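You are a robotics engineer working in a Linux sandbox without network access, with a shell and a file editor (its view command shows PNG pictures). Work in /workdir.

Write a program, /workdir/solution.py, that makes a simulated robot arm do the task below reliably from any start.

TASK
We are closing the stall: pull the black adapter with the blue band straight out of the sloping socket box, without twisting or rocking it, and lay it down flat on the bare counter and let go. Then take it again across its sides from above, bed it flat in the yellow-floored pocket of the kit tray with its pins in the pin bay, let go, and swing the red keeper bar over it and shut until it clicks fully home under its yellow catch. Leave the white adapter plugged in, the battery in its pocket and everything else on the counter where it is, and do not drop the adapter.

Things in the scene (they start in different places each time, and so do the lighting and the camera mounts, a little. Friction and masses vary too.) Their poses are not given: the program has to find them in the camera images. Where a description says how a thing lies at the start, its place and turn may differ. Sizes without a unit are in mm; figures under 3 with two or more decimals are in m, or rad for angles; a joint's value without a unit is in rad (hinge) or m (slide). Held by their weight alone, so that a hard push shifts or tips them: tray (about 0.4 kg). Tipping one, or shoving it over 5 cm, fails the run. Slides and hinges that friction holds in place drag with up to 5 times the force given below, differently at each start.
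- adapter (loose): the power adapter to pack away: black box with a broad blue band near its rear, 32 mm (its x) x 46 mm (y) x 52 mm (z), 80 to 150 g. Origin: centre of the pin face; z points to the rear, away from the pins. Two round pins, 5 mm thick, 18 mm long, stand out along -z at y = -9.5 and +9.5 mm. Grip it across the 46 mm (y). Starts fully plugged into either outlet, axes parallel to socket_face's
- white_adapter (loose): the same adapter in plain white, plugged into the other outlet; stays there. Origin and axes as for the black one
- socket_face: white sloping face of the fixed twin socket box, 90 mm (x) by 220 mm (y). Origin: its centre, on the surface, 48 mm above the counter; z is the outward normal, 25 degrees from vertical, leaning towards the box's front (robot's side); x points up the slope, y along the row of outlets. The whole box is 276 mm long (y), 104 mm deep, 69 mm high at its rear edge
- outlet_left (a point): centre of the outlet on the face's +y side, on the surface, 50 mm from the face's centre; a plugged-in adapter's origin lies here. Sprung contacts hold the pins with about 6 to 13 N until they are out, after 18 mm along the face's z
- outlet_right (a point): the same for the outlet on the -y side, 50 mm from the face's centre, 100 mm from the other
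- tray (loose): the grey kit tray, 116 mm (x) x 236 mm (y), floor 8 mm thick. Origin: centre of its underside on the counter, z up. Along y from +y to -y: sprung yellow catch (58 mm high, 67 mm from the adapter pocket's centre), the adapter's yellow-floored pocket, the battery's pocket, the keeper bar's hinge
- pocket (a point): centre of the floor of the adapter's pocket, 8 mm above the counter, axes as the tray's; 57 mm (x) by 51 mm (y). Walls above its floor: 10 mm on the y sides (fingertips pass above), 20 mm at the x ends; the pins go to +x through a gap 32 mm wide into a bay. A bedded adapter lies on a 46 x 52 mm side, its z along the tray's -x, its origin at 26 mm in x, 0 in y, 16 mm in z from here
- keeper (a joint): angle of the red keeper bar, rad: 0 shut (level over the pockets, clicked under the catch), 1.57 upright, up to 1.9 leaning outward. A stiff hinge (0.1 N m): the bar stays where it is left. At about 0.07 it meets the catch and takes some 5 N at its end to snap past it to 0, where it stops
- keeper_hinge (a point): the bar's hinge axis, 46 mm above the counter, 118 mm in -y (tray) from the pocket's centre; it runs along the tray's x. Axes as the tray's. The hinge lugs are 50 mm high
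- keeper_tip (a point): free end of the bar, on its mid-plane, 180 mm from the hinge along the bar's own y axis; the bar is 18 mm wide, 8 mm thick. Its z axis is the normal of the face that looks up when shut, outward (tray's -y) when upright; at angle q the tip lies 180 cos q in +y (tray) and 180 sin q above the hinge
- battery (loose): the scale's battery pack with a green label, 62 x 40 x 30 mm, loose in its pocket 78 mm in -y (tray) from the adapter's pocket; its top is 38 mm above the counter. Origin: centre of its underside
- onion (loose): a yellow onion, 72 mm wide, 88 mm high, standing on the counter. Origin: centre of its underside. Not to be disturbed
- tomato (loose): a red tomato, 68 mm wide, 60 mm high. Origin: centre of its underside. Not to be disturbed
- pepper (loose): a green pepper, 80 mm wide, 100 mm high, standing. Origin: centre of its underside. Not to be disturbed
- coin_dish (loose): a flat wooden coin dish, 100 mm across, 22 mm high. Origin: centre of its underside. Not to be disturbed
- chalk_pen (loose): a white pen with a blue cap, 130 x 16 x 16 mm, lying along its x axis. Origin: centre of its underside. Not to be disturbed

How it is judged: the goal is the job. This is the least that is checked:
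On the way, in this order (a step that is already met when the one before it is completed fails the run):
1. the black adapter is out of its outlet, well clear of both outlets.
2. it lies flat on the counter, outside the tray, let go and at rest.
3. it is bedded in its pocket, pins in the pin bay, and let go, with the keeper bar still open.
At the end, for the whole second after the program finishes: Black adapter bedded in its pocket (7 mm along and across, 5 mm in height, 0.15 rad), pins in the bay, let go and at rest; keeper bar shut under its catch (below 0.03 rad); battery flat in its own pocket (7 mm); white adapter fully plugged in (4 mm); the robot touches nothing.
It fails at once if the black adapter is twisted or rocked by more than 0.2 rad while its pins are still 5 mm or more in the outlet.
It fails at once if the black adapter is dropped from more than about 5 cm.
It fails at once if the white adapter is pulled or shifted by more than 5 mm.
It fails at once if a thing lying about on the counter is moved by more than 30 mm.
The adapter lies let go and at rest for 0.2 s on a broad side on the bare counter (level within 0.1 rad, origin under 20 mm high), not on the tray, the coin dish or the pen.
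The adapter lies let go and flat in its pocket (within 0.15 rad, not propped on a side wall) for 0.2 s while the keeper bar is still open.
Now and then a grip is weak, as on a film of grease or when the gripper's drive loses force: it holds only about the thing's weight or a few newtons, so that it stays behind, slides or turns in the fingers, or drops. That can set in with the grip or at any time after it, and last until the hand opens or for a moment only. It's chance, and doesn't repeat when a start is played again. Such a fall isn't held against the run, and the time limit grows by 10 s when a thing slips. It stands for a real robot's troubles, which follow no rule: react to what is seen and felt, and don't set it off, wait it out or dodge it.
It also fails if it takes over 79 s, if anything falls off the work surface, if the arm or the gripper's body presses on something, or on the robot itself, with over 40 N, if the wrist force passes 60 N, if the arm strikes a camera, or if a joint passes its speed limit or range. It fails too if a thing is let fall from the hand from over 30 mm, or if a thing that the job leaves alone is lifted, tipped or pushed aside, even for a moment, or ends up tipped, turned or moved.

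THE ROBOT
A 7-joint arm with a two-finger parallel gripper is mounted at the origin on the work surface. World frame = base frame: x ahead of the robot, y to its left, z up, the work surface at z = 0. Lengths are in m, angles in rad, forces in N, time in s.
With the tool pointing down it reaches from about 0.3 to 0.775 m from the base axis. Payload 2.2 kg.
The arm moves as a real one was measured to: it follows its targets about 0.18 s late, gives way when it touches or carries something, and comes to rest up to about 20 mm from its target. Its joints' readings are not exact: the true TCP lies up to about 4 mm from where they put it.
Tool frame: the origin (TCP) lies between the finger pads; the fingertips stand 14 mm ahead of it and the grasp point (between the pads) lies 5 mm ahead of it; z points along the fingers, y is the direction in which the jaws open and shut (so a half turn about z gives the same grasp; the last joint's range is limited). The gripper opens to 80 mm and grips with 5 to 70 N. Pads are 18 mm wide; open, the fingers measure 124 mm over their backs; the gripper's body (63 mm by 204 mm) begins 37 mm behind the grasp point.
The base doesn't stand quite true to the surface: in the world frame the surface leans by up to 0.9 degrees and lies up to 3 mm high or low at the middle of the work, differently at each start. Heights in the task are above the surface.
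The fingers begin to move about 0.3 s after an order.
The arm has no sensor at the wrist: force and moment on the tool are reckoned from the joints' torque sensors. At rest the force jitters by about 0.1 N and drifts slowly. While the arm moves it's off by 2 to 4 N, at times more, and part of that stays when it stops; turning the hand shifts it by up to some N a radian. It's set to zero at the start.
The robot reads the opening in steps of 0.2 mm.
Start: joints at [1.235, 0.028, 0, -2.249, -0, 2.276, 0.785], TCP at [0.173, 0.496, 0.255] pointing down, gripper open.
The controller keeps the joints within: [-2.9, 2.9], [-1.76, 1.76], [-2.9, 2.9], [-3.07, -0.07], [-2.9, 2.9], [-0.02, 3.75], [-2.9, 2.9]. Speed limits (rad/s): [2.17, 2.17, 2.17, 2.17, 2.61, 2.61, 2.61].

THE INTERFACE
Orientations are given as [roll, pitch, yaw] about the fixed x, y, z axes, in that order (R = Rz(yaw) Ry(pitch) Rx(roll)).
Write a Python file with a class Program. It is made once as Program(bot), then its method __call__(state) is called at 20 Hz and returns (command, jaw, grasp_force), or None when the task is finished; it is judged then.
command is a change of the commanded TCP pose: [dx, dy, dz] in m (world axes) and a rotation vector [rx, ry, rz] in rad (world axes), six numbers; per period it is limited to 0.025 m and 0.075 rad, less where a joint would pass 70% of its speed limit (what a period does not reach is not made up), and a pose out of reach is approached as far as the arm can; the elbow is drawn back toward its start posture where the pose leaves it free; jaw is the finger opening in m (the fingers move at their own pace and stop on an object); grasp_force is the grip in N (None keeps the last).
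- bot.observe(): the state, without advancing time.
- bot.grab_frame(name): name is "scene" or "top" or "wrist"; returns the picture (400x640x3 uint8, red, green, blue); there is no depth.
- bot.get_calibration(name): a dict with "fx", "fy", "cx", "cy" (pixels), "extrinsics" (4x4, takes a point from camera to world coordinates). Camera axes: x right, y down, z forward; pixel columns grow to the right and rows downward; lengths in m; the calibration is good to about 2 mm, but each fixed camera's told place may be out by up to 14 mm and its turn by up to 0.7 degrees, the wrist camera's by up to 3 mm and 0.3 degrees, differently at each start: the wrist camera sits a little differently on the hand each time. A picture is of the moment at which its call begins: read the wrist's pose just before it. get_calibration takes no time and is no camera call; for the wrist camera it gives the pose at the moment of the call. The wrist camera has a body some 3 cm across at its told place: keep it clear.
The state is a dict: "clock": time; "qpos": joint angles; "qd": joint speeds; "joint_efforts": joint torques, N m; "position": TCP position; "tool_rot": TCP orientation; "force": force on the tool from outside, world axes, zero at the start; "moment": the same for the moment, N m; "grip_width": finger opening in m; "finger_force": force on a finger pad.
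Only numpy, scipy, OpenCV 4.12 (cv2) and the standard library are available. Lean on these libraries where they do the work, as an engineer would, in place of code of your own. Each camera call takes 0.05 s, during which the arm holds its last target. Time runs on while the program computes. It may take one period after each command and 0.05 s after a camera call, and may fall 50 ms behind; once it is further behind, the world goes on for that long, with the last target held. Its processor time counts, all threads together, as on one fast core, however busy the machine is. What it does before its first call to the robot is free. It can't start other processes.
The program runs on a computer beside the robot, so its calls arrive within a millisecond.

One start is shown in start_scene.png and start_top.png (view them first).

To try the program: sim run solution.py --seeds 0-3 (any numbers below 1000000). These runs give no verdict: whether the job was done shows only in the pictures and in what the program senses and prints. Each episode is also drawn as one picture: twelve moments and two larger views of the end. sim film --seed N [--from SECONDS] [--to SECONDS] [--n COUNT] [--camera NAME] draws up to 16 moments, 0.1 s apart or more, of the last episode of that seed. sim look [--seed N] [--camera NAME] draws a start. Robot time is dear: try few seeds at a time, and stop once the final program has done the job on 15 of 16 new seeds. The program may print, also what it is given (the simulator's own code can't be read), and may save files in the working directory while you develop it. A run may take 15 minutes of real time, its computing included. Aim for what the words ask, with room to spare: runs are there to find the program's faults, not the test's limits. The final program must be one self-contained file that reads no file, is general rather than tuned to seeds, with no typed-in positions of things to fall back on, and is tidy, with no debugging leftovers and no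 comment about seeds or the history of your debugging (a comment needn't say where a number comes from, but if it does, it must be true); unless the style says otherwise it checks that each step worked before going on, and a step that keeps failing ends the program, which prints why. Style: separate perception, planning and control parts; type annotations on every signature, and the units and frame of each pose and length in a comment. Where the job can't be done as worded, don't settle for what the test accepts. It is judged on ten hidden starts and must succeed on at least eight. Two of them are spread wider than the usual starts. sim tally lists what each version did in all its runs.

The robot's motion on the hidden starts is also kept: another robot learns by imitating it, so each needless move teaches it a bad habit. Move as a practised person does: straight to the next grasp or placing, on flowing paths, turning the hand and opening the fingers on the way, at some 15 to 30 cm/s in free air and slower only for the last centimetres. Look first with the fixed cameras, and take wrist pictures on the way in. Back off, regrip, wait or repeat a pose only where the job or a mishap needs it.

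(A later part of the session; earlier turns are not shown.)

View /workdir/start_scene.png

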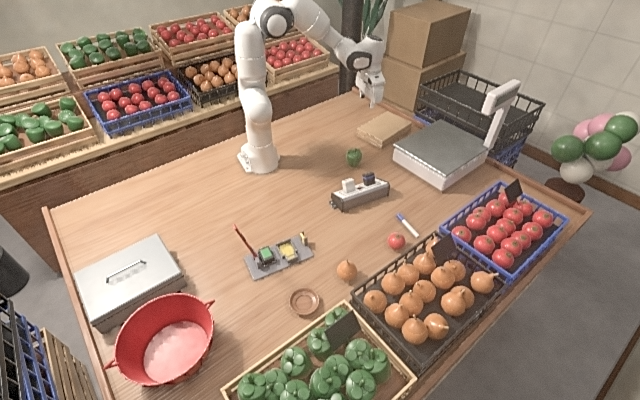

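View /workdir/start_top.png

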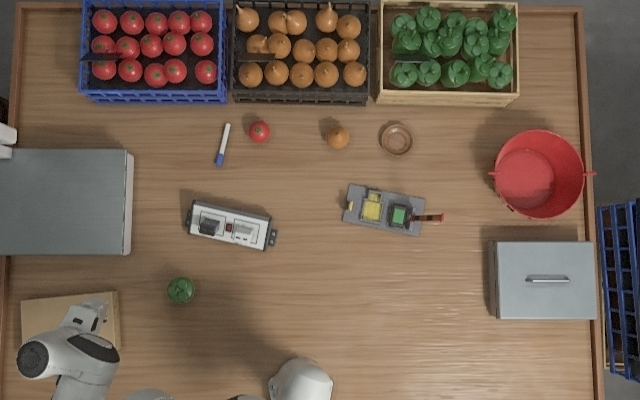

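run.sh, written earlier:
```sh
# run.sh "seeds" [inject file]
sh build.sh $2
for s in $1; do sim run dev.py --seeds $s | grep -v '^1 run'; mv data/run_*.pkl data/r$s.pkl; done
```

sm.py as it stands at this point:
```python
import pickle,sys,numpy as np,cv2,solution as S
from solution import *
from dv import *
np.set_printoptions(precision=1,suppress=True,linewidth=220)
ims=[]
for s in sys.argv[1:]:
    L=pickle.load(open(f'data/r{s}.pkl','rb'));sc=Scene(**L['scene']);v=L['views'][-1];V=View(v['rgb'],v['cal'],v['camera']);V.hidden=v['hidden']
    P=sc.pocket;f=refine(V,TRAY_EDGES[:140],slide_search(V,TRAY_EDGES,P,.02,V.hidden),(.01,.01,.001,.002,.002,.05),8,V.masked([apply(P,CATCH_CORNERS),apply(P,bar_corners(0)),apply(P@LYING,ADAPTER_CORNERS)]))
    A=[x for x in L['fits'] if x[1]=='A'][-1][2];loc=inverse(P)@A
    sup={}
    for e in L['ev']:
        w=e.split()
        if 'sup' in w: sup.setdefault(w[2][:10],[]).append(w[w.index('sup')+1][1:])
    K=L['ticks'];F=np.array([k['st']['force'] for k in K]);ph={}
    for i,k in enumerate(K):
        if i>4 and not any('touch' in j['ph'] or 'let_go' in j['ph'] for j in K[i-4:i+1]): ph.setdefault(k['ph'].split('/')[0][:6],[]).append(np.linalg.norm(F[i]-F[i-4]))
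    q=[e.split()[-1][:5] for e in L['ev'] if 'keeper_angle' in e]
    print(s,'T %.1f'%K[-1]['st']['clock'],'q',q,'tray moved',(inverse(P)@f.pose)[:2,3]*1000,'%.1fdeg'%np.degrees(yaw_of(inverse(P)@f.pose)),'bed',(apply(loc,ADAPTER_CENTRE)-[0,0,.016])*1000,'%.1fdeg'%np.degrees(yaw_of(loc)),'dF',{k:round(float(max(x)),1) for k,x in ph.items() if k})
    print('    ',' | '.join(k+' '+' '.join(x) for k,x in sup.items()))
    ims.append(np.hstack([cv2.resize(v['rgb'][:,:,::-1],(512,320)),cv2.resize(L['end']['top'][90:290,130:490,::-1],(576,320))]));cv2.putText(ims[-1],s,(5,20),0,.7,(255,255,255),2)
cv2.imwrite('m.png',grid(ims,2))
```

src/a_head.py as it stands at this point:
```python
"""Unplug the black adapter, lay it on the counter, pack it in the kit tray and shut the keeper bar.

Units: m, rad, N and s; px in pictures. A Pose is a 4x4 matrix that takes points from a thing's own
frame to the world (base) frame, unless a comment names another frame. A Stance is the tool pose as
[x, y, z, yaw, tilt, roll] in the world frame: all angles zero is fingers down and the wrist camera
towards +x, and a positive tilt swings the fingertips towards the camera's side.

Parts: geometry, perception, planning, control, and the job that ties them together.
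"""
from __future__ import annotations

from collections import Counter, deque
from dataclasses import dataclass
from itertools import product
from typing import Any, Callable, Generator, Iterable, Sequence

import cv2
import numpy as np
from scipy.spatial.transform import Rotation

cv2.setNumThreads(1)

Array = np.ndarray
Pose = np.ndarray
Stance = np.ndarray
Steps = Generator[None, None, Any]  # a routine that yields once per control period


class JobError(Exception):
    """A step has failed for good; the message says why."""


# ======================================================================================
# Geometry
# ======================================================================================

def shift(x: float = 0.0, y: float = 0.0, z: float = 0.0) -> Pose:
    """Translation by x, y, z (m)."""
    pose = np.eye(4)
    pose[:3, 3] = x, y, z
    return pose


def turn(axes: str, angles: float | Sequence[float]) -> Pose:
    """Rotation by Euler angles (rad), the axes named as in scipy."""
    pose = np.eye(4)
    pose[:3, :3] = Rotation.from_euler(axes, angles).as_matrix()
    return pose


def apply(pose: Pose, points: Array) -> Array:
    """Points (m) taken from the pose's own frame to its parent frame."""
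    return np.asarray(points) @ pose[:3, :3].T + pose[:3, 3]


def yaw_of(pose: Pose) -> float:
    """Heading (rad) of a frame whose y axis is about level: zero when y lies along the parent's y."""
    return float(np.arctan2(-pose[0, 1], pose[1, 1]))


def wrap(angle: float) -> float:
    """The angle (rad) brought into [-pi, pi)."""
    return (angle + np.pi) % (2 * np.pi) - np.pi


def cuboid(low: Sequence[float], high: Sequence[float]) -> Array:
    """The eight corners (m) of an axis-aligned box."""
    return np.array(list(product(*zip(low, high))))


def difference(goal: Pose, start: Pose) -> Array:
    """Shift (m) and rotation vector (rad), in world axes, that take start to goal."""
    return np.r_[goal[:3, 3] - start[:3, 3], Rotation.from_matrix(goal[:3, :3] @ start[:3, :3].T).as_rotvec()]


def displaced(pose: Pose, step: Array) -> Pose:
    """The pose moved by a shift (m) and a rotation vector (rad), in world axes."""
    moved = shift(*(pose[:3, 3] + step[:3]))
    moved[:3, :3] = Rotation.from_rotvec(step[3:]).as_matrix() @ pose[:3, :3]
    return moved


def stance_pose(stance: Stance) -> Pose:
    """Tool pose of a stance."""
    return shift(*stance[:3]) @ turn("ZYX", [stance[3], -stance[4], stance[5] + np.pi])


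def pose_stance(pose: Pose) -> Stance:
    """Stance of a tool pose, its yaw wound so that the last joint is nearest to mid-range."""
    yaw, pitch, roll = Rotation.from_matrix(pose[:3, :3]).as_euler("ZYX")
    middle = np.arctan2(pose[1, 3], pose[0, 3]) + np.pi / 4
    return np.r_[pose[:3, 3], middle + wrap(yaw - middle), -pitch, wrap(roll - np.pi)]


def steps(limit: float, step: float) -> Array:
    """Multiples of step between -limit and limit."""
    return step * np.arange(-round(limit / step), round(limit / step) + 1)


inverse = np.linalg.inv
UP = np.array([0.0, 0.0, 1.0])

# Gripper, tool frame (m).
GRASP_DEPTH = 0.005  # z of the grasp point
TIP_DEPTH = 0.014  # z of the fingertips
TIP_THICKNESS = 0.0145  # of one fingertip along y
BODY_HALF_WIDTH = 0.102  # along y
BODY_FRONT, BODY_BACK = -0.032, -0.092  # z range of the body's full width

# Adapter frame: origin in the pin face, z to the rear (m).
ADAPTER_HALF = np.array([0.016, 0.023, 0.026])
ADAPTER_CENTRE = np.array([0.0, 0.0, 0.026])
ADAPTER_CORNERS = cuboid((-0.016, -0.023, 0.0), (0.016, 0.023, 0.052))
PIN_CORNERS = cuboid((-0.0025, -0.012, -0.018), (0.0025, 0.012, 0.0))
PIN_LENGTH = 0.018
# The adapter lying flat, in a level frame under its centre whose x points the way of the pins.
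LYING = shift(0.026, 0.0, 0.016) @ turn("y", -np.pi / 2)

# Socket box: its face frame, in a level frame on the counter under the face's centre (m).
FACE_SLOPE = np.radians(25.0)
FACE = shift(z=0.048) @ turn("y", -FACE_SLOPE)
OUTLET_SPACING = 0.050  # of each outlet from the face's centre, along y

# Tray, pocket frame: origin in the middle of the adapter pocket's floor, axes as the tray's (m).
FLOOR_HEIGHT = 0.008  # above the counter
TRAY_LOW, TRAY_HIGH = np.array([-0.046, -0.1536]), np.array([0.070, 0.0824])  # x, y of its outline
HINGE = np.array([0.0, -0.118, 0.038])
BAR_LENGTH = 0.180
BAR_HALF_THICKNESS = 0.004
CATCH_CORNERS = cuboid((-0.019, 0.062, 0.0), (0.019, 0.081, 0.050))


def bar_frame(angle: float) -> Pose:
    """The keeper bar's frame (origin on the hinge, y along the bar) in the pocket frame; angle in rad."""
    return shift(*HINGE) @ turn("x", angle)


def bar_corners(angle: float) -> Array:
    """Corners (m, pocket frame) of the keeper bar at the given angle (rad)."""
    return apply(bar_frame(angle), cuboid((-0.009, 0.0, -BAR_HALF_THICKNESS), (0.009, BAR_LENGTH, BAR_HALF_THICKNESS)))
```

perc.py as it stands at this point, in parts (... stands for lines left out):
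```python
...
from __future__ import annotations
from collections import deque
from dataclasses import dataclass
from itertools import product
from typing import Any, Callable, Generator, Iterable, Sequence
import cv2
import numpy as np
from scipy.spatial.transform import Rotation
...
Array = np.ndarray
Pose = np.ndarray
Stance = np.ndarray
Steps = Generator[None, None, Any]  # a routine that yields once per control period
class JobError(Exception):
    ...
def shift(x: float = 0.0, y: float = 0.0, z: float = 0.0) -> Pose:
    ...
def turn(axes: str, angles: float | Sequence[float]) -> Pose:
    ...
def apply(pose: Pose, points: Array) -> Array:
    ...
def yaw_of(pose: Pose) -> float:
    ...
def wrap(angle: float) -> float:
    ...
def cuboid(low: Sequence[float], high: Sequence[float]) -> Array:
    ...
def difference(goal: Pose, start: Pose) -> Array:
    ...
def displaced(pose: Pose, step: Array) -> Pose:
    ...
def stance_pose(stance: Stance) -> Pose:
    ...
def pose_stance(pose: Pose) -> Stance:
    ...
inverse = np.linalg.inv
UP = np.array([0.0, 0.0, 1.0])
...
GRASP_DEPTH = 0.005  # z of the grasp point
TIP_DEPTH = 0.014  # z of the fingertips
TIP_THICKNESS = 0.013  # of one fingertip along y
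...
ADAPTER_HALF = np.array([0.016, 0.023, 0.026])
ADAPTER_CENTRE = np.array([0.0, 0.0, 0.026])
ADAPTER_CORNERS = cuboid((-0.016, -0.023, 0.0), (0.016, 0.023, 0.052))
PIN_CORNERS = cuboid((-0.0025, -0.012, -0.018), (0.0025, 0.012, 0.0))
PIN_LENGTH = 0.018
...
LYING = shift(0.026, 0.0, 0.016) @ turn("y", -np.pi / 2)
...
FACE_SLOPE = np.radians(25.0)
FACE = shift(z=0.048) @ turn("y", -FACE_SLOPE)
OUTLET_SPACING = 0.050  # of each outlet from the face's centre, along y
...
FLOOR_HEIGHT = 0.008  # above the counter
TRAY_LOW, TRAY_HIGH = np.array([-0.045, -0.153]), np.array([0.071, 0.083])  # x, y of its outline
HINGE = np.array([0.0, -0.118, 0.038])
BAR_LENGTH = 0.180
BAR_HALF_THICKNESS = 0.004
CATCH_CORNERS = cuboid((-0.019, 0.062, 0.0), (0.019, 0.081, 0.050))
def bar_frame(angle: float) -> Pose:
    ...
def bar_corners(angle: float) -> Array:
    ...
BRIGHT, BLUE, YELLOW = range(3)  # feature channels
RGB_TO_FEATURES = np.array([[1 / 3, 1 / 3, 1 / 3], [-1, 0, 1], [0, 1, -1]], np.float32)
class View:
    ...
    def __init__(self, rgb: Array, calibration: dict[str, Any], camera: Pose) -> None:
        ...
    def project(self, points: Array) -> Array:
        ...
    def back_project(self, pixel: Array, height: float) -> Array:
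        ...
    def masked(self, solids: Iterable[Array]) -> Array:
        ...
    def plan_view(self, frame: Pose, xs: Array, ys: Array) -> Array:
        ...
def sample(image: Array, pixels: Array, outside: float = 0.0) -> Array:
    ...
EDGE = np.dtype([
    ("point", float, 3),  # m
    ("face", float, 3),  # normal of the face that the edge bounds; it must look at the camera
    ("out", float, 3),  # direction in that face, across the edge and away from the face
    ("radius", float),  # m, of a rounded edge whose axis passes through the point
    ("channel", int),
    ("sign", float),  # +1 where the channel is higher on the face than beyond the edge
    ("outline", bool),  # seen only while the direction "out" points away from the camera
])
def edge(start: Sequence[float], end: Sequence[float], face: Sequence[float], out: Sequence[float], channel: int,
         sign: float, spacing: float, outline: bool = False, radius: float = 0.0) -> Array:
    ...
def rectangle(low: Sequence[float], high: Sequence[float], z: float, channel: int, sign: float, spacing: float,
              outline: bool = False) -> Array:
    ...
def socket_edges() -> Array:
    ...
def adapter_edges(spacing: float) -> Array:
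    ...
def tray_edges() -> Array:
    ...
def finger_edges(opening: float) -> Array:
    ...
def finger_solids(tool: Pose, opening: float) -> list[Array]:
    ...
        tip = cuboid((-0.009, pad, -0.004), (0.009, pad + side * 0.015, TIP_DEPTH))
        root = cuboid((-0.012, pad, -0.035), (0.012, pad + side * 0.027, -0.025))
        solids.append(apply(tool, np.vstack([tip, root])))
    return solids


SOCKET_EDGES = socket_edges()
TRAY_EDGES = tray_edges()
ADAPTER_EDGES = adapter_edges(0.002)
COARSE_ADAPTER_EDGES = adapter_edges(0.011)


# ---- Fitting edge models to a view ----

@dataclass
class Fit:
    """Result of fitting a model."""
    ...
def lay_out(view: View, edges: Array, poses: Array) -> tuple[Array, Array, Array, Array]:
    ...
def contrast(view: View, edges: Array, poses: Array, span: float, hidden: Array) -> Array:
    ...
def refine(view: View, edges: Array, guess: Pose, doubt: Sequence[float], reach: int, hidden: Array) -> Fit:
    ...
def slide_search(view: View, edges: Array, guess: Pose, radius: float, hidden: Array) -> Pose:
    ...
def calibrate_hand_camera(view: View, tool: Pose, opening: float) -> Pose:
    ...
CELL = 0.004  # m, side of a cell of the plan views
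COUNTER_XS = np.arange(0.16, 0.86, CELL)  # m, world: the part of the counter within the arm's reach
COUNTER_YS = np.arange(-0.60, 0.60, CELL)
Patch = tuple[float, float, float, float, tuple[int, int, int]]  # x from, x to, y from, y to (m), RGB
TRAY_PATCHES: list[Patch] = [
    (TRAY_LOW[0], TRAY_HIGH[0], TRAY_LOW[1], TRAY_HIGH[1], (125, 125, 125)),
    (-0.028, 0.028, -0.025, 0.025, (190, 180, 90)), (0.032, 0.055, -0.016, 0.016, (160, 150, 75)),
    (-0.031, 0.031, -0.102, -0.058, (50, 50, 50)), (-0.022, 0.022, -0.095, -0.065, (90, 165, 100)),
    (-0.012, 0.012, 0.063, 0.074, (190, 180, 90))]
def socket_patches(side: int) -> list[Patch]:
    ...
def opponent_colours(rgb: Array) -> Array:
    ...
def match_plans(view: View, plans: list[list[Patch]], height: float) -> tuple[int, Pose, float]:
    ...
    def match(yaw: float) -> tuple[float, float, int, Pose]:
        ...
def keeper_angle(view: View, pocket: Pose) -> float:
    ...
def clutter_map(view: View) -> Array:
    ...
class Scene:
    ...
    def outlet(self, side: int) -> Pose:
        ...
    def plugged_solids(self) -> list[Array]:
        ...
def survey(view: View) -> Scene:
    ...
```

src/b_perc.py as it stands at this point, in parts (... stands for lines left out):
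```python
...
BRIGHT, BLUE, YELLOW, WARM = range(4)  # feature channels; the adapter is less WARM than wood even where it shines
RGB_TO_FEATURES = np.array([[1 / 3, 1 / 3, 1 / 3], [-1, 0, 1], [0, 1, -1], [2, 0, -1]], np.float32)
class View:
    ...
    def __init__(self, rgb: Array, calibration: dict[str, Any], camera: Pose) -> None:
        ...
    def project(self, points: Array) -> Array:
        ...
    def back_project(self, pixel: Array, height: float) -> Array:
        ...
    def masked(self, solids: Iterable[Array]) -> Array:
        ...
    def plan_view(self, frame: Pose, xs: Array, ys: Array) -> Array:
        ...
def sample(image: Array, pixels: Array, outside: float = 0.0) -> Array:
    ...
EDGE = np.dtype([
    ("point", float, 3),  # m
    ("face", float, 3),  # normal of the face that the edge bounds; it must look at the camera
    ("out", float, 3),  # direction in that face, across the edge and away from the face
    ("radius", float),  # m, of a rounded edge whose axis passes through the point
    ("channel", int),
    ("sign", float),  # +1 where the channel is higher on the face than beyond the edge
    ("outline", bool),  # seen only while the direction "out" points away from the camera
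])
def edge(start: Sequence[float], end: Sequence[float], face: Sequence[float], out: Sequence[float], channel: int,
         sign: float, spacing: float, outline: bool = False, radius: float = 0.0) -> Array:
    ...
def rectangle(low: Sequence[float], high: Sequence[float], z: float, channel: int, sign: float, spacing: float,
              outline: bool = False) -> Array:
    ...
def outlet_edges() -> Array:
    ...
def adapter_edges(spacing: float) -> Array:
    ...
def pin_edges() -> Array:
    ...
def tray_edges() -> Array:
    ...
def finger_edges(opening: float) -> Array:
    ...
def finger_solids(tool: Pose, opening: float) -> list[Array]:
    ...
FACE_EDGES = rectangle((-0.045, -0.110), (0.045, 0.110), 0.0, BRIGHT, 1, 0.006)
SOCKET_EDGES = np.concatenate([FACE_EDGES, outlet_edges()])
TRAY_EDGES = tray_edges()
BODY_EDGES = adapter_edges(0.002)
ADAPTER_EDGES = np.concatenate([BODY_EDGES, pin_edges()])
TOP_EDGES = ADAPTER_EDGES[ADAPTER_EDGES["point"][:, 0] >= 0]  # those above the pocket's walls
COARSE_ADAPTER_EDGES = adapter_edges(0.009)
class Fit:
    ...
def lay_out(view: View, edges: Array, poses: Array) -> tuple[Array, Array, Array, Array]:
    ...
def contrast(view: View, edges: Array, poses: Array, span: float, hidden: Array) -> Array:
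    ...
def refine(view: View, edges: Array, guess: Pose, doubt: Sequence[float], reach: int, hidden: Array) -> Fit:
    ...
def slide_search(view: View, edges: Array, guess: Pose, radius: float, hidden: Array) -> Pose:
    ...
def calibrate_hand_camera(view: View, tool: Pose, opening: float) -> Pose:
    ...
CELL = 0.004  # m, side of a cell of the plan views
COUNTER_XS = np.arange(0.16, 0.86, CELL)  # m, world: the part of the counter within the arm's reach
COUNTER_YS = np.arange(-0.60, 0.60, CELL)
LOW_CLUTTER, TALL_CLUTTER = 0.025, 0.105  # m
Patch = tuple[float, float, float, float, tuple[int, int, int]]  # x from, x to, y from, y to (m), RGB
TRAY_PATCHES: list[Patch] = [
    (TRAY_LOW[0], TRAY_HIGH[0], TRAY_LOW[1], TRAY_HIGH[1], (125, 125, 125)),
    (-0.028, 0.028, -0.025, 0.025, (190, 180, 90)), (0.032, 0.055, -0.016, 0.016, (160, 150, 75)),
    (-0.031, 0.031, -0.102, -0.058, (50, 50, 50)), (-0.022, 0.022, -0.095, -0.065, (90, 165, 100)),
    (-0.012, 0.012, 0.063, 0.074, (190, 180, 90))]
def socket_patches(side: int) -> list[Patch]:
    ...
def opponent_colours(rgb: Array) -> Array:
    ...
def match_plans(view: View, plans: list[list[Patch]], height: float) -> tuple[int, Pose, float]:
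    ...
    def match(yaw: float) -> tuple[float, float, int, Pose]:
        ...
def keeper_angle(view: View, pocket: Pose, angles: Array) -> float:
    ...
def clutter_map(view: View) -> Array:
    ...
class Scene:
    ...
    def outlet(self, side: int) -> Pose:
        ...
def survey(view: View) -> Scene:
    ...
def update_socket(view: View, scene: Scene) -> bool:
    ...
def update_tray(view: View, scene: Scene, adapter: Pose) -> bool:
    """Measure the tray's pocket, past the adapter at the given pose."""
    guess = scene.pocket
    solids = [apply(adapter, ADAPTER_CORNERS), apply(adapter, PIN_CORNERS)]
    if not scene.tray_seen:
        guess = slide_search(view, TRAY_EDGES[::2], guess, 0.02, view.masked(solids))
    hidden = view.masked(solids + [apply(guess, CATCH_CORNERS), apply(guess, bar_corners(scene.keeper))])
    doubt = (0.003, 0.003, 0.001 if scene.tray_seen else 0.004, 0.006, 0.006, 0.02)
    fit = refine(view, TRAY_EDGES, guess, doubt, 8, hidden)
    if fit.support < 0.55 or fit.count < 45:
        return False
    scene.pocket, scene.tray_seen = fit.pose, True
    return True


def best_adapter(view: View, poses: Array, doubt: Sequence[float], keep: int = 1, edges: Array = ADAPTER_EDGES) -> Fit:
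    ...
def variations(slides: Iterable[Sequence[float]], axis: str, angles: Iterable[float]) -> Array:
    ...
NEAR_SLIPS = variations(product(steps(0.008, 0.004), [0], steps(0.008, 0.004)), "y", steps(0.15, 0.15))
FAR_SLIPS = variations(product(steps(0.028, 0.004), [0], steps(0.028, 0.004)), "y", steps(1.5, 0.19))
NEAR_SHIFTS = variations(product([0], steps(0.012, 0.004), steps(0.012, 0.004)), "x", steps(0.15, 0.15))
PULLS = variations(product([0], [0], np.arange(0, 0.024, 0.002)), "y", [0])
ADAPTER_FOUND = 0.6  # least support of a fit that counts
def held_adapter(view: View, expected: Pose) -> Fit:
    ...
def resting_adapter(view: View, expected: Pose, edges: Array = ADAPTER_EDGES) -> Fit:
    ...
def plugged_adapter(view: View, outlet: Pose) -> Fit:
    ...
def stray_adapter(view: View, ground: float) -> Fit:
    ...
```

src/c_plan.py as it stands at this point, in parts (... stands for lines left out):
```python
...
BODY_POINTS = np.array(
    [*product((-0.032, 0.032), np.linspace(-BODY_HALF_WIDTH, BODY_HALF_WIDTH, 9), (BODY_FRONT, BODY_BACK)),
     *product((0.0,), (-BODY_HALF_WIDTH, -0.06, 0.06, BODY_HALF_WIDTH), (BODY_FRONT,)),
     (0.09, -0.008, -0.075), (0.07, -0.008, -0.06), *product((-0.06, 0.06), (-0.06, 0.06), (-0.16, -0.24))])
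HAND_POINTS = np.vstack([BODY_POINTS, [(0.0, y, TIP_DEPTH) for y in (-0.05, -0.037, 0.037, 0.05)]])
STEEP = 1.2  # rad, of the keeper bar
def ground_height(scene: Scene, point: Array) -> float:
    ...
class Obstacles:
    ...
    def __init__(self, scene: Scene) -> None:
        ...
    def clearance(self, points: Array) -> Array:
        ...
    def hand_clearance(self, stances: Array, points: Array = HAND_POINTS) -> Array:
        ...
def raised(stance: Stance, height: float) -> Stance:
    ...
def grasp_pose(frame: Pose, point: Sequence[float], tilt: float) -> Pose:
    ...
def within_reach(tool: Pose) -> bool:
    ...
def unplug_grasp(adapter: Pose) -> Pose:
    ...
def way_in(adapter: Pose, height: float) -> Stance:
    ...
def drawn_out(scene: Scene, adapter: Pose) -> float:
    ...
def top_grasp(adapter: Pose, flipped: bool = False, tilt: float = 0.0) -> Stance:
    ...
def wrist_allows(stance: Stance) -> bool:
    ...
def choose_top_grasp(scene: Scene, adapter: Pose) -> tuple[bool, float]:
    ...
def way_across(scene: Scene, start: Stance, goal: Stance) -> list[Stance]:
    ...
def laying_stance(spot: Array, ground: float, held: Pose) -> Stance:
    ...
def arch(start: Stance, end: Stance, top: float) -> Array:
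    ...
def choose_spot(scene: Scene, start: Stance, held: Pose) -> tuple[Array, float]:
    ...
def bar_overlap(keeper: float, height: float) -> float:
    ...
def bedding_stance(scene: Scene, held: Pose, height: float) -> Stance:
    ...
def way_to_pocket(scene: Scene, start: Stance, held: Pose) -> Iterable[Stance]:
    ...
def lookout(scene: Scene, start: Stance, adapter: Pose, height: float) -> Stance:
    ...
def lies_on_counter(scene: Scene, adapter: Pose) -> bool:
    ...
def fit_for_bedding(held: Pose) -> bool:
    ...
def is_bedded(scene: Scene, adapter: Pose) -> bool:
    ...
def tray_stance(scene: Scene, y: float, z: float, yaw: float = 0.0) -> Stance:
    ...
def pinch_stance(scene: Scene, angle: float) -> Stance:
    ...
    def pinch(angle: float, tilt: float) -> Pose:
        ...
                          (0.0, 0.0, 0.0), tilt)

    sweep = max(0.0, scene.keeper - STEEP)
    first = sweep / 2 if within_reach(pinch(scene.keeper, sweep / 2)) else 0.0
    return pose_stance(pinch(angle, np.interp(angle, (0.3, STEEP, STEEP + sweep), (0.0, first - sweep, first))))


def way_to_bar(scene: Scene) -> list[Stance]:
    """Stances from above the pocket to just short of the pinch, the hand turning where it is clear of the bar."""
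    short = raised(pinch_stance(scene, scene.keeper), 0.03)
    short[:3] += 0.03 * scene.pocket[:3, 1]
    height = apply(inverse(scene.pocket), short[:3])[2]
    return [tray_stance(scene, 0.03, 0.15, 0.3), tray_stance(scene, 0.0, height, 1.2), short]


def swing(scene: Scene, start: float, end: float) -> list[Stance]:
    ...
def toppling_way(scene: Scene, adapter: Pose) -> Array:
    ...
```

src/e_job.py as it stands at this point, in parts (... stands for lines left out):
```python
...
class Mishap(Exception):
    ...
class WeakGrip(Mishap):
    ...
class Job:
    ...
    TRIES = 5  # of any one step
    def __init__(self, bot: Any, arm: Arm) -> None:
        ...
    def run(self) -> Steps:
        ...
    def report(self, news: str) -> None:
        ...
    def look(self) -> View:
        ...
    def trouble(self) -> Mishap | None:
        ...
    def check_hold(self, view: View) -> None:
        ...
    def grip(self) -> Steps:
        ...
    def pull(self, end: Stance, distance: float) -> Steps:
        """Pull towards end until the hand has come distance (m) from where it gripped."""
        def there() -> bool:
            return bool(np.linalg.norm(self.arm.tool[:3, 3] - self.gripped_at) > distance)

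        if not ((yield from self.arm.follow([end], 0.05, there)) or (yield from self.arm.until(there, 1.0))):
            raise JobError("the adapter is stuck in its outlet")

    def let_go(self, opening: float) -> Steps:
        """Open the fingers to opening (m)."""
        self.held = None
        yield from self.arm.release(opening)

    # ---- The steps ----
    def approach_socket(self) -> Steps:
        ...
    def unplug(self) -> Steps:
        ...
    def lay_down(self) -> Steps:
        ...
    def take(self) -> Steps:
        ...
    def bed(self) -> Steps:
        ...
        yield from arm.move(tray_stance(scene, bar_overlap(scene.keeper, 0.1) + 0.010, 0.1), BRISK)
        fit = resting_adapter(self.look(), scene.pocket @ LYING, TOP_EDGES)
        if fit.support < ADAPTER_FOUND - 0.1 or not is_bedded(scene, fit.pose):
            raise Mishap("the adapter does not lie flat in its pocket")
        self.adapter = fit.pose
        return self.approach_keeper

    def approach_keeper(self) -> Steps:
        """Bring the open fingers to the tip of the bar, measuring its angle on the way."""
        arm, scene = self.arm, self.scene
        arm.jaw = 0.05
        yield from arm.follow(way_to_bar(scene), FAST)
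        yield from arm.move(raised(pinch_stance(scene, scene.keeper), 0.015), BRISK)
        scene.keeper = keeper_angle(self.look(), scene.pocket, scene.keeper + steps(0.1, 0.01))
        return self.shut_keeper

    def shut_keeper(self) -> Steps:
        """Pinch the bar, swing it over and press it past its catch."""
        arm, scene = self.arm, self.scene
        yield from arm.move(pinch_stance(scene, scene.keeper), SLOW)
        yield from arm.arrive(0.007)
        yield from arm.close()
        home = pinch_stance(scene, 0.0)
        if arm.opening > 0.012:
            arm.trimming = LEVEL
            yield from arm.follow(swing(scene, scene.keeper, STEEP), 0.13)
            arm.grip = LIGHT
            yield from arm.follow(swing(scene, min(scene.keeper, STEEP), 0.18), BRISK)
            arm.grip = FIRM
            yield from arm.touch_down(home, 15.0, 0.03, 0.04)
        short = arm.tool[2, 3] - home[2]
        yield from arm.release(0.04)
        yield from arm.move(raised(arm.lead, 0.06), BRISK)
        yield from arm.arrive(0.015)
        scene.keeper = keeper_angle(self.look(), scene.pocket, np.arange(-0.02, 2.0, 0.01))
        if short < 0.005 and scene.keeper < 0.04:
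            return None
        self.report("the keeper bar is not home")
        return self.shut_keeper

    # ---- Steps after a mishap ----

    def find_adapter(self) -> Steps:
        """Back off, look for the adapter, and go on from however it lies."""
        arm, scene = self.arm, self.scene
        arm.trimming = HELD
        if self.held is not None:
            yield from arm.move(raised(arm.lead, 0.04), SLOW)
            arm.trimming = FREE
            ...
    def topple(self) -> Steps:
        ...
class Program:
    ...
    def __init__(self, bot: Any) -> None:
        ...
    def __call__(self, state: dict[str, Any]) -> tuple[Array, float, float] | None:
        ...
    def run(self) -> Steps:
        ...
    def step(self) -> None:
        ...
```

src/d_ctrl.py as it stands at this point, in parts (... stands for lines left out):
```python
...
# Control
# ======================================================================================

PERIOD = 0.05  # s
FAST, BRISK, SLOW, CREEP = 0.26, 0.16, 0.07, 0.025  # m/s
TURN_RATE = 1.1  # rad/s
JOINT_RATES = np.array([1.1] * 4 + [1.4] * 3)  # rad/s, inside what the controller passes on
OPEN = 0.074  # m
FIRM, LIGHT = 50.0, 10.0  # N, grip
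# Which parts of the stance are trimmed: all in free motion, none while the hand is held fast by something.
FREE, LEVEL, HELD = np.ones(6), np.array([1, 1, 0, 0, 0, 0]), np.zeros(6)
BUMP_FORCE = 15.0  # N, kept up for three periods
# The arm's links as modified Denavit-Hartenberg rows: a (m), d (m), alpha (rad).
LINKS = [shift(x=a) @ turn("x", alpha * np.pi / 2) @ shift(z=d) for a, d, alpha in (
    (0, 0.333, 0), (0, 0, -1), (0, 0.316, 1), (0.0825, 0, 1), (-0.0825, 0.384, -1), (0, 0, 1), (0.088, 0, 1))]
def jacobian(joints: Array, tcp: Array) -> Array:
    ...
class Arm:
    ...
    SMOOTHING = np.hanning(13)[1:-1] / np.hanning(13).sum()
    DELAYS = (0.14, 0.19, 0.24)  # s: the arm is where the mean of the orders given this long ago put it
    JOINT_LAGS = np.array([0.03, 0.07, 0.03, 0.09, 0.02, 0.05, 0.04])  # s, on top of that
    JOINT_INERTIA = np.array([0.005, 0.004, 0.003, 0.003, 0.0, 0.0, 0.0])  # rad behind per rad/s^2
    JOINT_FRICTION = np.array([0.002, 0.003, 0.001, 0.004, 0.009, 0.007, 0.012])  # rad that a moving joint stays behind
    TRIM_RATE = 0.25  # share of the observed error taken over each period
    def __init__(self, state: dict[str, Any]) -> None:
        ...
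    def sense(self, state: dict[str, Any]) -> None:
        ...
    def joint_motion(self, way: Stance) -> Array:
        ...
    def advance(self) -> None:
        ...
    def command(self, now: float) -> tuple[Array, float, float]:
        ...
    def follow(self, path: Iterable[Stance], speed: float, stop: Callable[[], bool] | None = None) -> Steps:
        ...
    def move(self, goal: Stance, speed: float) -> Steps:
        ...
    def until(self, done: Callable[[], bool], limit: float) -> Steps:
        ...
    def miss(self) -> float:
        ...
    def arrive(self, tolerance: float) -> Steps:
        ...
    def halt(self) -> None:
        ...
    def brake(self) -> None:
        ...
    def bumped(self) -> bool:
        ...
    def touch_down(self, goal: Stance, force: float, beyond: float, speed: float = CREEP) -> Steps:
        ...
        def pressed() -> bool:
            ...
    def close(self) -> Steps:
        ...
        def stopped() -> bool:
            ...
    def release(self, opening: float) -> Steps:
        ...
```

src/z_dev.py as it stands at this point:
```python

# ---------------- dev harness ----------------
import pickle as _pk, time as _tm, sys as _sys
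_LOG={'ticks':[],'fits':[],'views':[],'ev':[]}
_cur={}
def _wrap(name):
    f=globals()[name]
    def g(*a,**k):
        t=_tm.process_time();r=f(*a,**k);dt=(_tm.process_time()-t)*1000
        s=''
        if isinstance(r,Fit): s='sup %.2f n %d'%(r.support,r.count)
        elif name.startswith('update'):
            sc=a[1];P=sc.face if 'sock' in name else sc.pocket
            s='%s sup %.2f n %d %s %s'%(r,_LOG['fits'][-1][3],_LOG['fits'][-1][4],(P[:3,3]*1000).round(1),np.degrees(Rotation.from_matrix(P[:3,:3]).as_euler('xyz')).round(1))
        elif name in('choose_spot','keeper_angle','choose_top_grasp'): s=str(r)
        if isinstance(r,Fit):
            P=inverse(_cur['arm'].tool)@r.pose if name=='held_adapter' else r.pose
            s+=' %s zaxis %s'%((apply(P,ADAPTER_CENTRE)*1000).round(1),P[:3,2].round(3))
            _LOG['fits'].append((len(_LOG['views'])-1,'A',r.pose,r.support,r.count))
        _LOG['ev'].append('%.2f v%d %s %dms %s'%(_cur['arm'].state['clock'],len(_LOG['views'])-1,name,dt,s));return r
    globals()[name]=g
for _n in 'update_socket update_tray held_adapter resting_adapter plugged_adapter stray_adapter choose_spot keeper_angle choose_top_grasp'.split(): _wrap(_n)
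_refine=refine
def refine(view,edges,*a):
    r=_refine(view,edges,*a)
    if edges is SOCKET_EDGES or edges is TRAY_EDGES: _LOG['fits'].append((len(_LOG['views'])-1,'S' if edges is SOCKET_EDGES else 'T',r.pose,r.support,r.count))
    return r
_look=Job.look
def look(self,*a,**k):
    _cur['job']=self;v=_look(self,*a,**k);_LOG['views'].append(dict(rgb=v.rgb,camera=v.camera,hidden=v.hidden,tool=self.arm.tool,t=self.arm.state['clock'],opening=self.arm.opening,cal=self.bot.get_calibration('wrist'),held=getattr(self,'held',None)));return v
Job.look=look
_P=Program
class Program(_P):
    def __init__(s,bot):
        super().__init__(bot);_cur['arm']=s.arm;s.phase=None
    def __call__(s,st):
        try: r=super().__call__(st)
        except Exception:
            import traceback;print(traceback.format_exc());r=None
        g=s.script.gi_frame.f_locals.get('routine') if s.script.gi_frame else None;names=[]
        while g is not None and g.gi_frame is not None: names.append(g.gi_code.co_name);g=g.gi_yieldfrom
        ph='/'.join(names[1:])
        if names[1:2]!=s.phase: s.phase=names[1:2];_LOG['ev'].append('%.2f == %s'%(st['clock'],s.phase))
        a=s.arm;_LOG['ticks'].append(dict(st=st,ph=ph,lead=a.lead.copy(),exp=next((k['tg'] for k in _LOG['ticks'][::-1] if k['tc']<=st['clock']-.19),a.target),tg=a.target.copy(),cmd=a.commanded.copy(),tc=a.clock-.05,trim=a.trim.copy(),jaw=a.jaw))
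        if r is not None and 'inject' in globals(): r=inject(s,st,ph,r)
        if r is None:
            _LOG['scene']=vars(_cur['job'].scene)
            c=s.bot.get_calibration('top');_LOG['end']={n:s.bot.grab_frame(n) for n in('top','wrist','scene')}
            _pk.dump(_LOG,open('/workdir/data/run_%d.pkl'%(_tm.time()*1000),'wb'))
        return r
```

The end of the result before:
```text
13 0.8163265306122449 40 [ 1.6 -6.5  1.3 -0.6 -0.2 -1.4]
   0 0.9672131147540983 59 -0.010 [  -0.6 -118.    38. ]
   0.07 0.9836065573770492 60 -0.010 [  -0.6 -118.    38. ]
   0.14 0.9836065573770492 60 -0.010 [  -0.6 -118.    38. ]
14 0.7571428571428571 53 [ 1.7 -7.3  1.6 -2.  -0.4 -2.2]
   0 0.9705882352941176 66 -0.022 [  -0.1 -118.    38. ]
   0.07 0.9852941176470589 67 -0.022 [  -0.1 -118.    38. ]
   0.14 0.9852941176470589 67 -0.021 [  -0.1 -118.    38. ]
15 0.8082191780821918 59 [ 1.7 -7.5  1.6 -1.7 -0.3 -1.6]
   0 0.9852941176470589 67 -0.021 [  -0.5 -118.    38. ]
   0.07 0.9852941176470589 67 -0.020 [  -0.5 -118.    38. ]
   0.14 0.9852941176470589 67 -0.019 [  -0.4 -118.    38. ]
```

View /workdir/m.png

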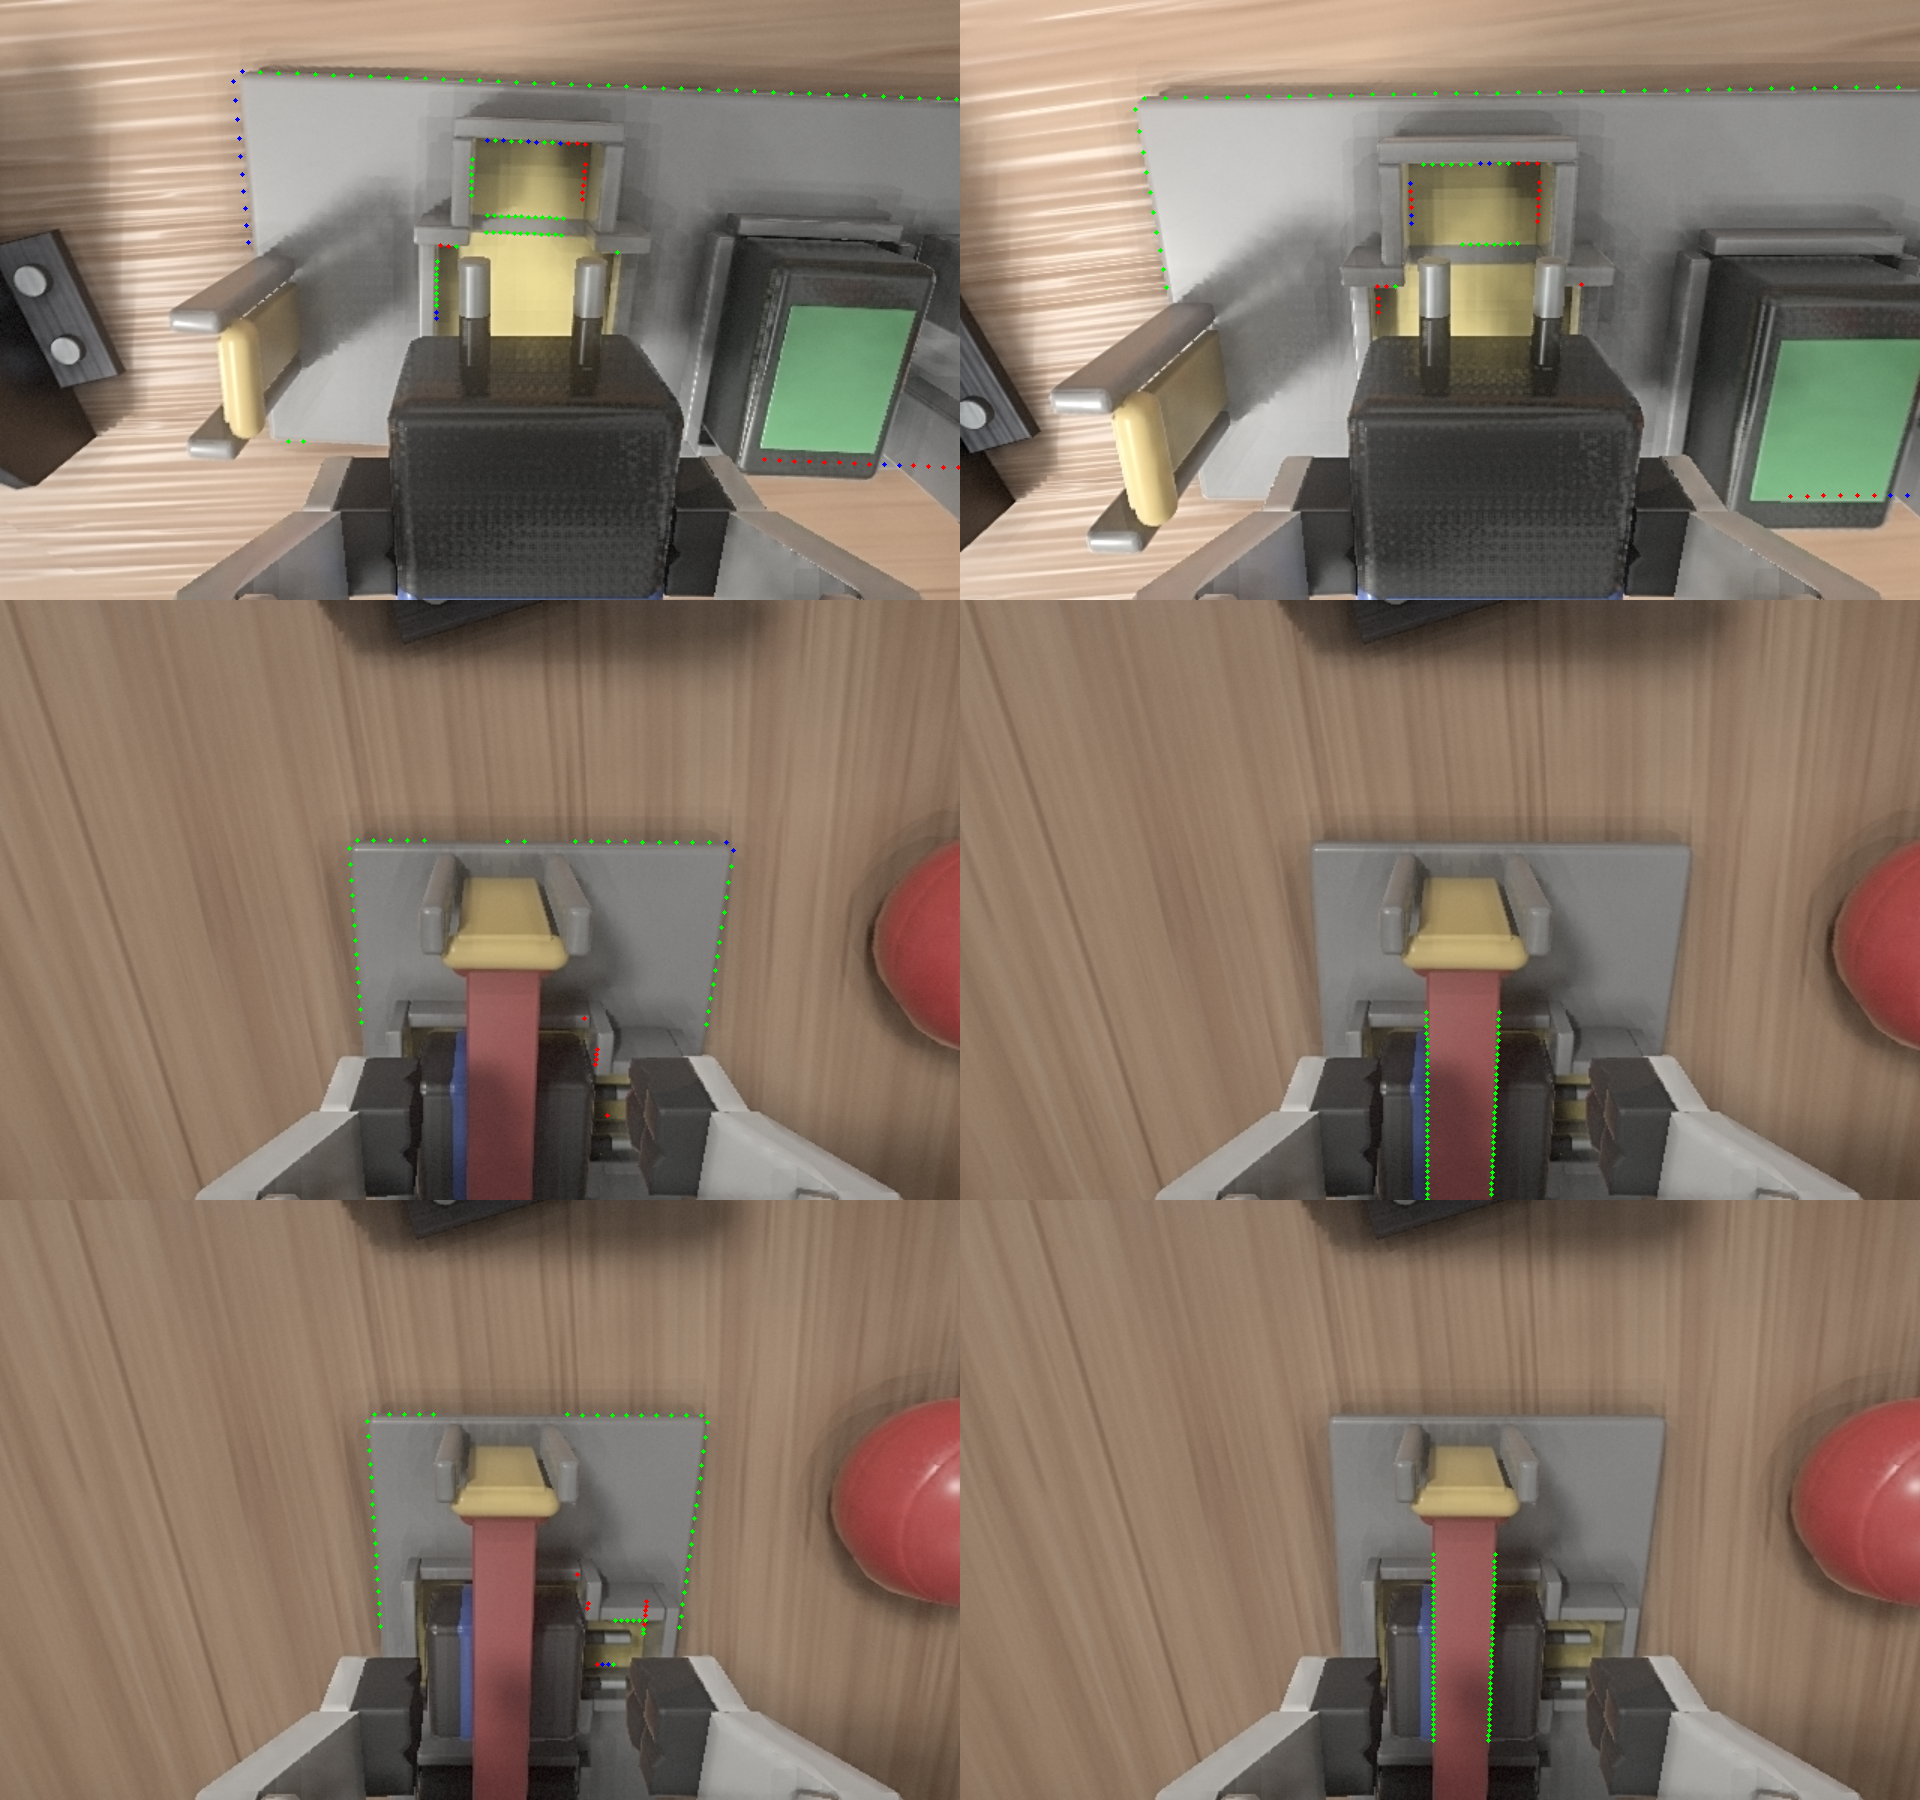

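```bash
cd /workdir; for s in 0 3 6 9; do python3 - <<E
import pickle
L=pickle.load(open('data/r$s.pkl','rb'));print($s,[e.split()[-1][:5] for e in L['ev'] if 'keeper_angle' in e])
E
done
python3 - <<'E'
import re
def sub(f,a,b):
    s=open(f).read();assert s.count(a)==1,(f,a,s.count(a));open(f,'w').write(s.replace(a,b))
sub('src/a_head.py',"TIP_THICKNESS = 0.0145  # of one fingertip along y\n","")
sub('src/a_head.py',"CATCH_CORNERS = cuboid((-0.019, 0.062, 0.0), (0.019, 0.081, 0.050))\n","CATCH_CORNERS = cuboid((-0.019, 0.062, 0.0), (0.019, 0.081, 0.050))\nBATTERY_CORNERS = cuboid((-0.035, -0.100, 0.0), (0.035, -0.056, 0.030))\n")
sub('src/b_perc.py',"TRAY_EDGES = tray_edges()\n","""TRAY_EDGES = tray_edges()
BAR_EDGES = np.concatenate([edge((0.009 * side, 0.100, 0.002), (0.009 * side, 0.168, 0.002), UP, (side, 0, 0), WARM, 1, 0.002)
                            for side in (-1, 1)])
""")
sub('src/b_perc.py',"""    hidden = view.masked(solids + [apply(guess, CATCH_CORNERS), apply(guess, bar_corners(scene.keeper))])
""","""    hidden = view.masked(solids + [apply(guess, part) for part in (CATCH_CORNERS, BATTERY_CORNERS, bar_corners(scene.keeper))])
""")
sub('src/b_perc.py',"""    if fit.support < 0.55 or fit.count < 45:
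        return False
    scene.pocket, scene.tray_seen = fit.pose, True
    return True
""","""    if fit.support < 0.5 or fit.count < 30:
        return False
    scene.pocket, scene.tray_seen = fit.pose, True
    return True


def update_keeper(view: View, scene: Scene) -> None:
    \"\"\"Measure the bar from above. Near the catch, which hides its tip, its width in the picture tells its height.\"\"\"
    doubt = (0.003, 1e-4, 1e-4, 0.1, 1e-4, 0.01)
    fit = refine(view, BAR_EDGES, scene.pocket @ bar_frame(0.04), doubt, 8, view.hidden)
    if fit.support > 0.8 and fit.count > 20:
        scene.keeper = float(np.arcsin(fit.pose[:3, 1] @ scene.pocket[:3, 2]))
    else:
        scene.keeper = keeper_angle(view, scene.pocket, np.arange(0.07, 2.0, 0.01))
""")
sub('src/c_plan.py',"def way_to_bar(","""def pinched_angle(scene: Scene, tool: Pose) -> float:
    \"\"\"Angle (rad) of a bar that passes through the grasp point.\"\"\"
    _, along, up = apply(inverse(scene.pocket) @ tool, UP * GRASP_DEPTH) - HINGE
    return float(np.arctan2(up, along))


def way_to_bar(""")
s=open('src/e_job.py').read()
a=s.index('    def approach_keeper');b=s.index('    # ---- Steps after a mishap')
s=s[:a]+'''    def approach_keeper(self) -> Steps:
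        """Bring the open fingers to the tip of the bar, measuring its angle on the way."""
        arm, scene = self.arm, self.scene
        arm.jaw = BAR_OPEN
        yield from arm.follow(way_to_bar(scene), FAST)
        yield from arm.move(raised(pinch_stance(scene, scene.keeper), 0.015), BRISK)
        scene.keeper = keeper_angle(self.look(), scene.pocket, scene.keeper + steps(0.1, 0.01))
        return self.shut_keeper

    def shut_keeper(self) -> Steps:
        """Pinch the bar, swing it over, press it past its catch, let go and look."""
        arm, scene = self.arm, self.scene
        yield from arm.move(pinch_stance(scene, scene.keeper), SLOW)
        yield from arm.arrive(0.012)
        yield from arm.close()
        arm.trimming = LEVEL
        for _ in self.swing_home():
            if arm.opening < 0.012:
                self.report("the fingers have lost the keeper bar")
                arm.halt()
                break
            arm.grip = LIGHT if 0.25 < pinched_angle(scene, arm.tool) < STEEP + 0.1 else FIRM
            yield
        arm.grip = FIRM
        yield from arm.release(BAR_OPEN)
        yield from arm.move(raised(arm.lead, 0.07), BRISK)
        yield from arm.arrive(0.02)
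        view = self.look()
        scene.keeper, scene.tray_seen = pinched_angle(scene, shift(z=-0.06) @ arm.tool), False
        update_tray(view, scene, self.adapter)
        update_keeper(view, scene)
        if scene.keeper < 0.03:
            return None
        self.report("the keeper bar is not home")
        return self.shut_keeper

'''+s[b:]
s=s.replace('''    def let_go(self''','''    def swing_home(self) -> Steps:
        """Take the pinched bar round to its catch and press until it is hard on its stop."""
        arm, scene = self.arm, self.scene
        yield from arm.follow(swing(scene, scene.keeper, STEEP), 0.13)
        yield from arm.follow(swing(scene, min(scene.keeper, STEEP), 0.1), BRISK)
        yield from arm.touch_down(pinch_stance(scene, 0.0), 15.0, 0.05, 0.05)

    def let_go(self''')
open('src/e_job.py','w').write(s)
sub('src/d_ctrl.py',"OPEN = 0.074  # m\n","OPEN, BAR_OPEN = 0.074, 0.044  # m, to pass round the adapter and round the keeper bar\n")
sub('src/z_dev.py',"        elif name.startswith('update'):","        elif name=='update_keeper': s='%.3f'%a[1].keeper\n        elif name.startswith('update'):")
sub('src/z_dev.py',"'update_socket ","'update_keeper update_socket ")
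sub('sm.py',"if 'keeper_angle' in e","if 'keeper_angle' in e or 'update_keeper' in e")
sub('sm.py',"    P=sc.pocket;f=refine(V,TRAY_EDGES[:140],slide_search(V,TRAY_EDGES,P,.02,V.hidden),(.01,.01,.001,.002,.002,.05),8,V.masked([apply(P,CATCH_CORNERS),apply(P,bar_corners(0)),apply(P@LYING,ADAPTER_CORNERS)]))","    T=[x for x in L['fits'] if x[1]=='T'];P=[x for x in T if x[0]<T[-1][0]-2][-1][2];f=Fit(sc.pocket,0,0)")
E
sh run.sh "4 6"; python3 sm.py 4 6
```

View /workdir/m.png

```text
0 ['1.484', '0.009']
3 ['1.859', '0.0']
6 ['1.424', '0.009']
9 ['1.739', '1.759', '0.120', '0.14', '0.14', '0.14', '0.14']
seed 4: ran (28.66 s, 0.21 s of it while the program computed)
  peaks (forces smoothed over 0.04 s; joint_speed as a share of its limit): {'wrist_N': 25.97, 'joint_speed': 0.61}
  printed:
    20.0 s: the fingers have lost the keeper bar
    21.1 s: the keeper bar is not home
    Done: the adapter is packed and the keeper bar is shut.
seed 4 drawn, picture: /workdir/pics/film_29_4.png
seed 6: ran (25.27 s, 0.23 s of it while the program computed)
  peaks (forces smoothed over 0.04 s; joint_speed as a share of its limit): {'wrist_N': 27.74, 'joint_speed': 0.66}
  printed:
    Done: the adapter is packed and the keeper bar is shut.
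seed 6 drawn, picture: /workdir/pics/film_30_6.png
4 T 27.2 q ['1.829', '1.929', '1.809', '1.810', '0.018'] tray moved [ -6.1 -11.2] -1.1deg bed [ 1.5 -1.7  2.5] 0.7deg dF {'approa': 4.0, 'unplug': 7.4, 'lay_do': 4.7, 'take': 4.0, 'bed': 3.7, 'shut_k': 34.1}
     update_soc .90 .94 .90 | plugged_ad .91 .92 | held_adapt .92 .92 .74 .77 .76 | resting_ad .86 .82 | update_tra .68 .66 .67 .67 .80
6 T 23.8 q ['1.424', '1.524', '0.023'] tray moved [1.6 4.2] -0.3deg bed [1.8 1.7 2. ] -0.1deg dF {'approa': 4.8, 'unplug': 6.0, 'lay_do': 6.7, 'take': 2.7, 'bed': 4.2, 'shut_k': 33.5}
     update_soc .97 .91 .96 | plugged_ad .80 .86 | held_adapt .82 .97 .79 .77 .79 | resting_ad .85 .84 | update_tra .78 .74 .79 .87
```

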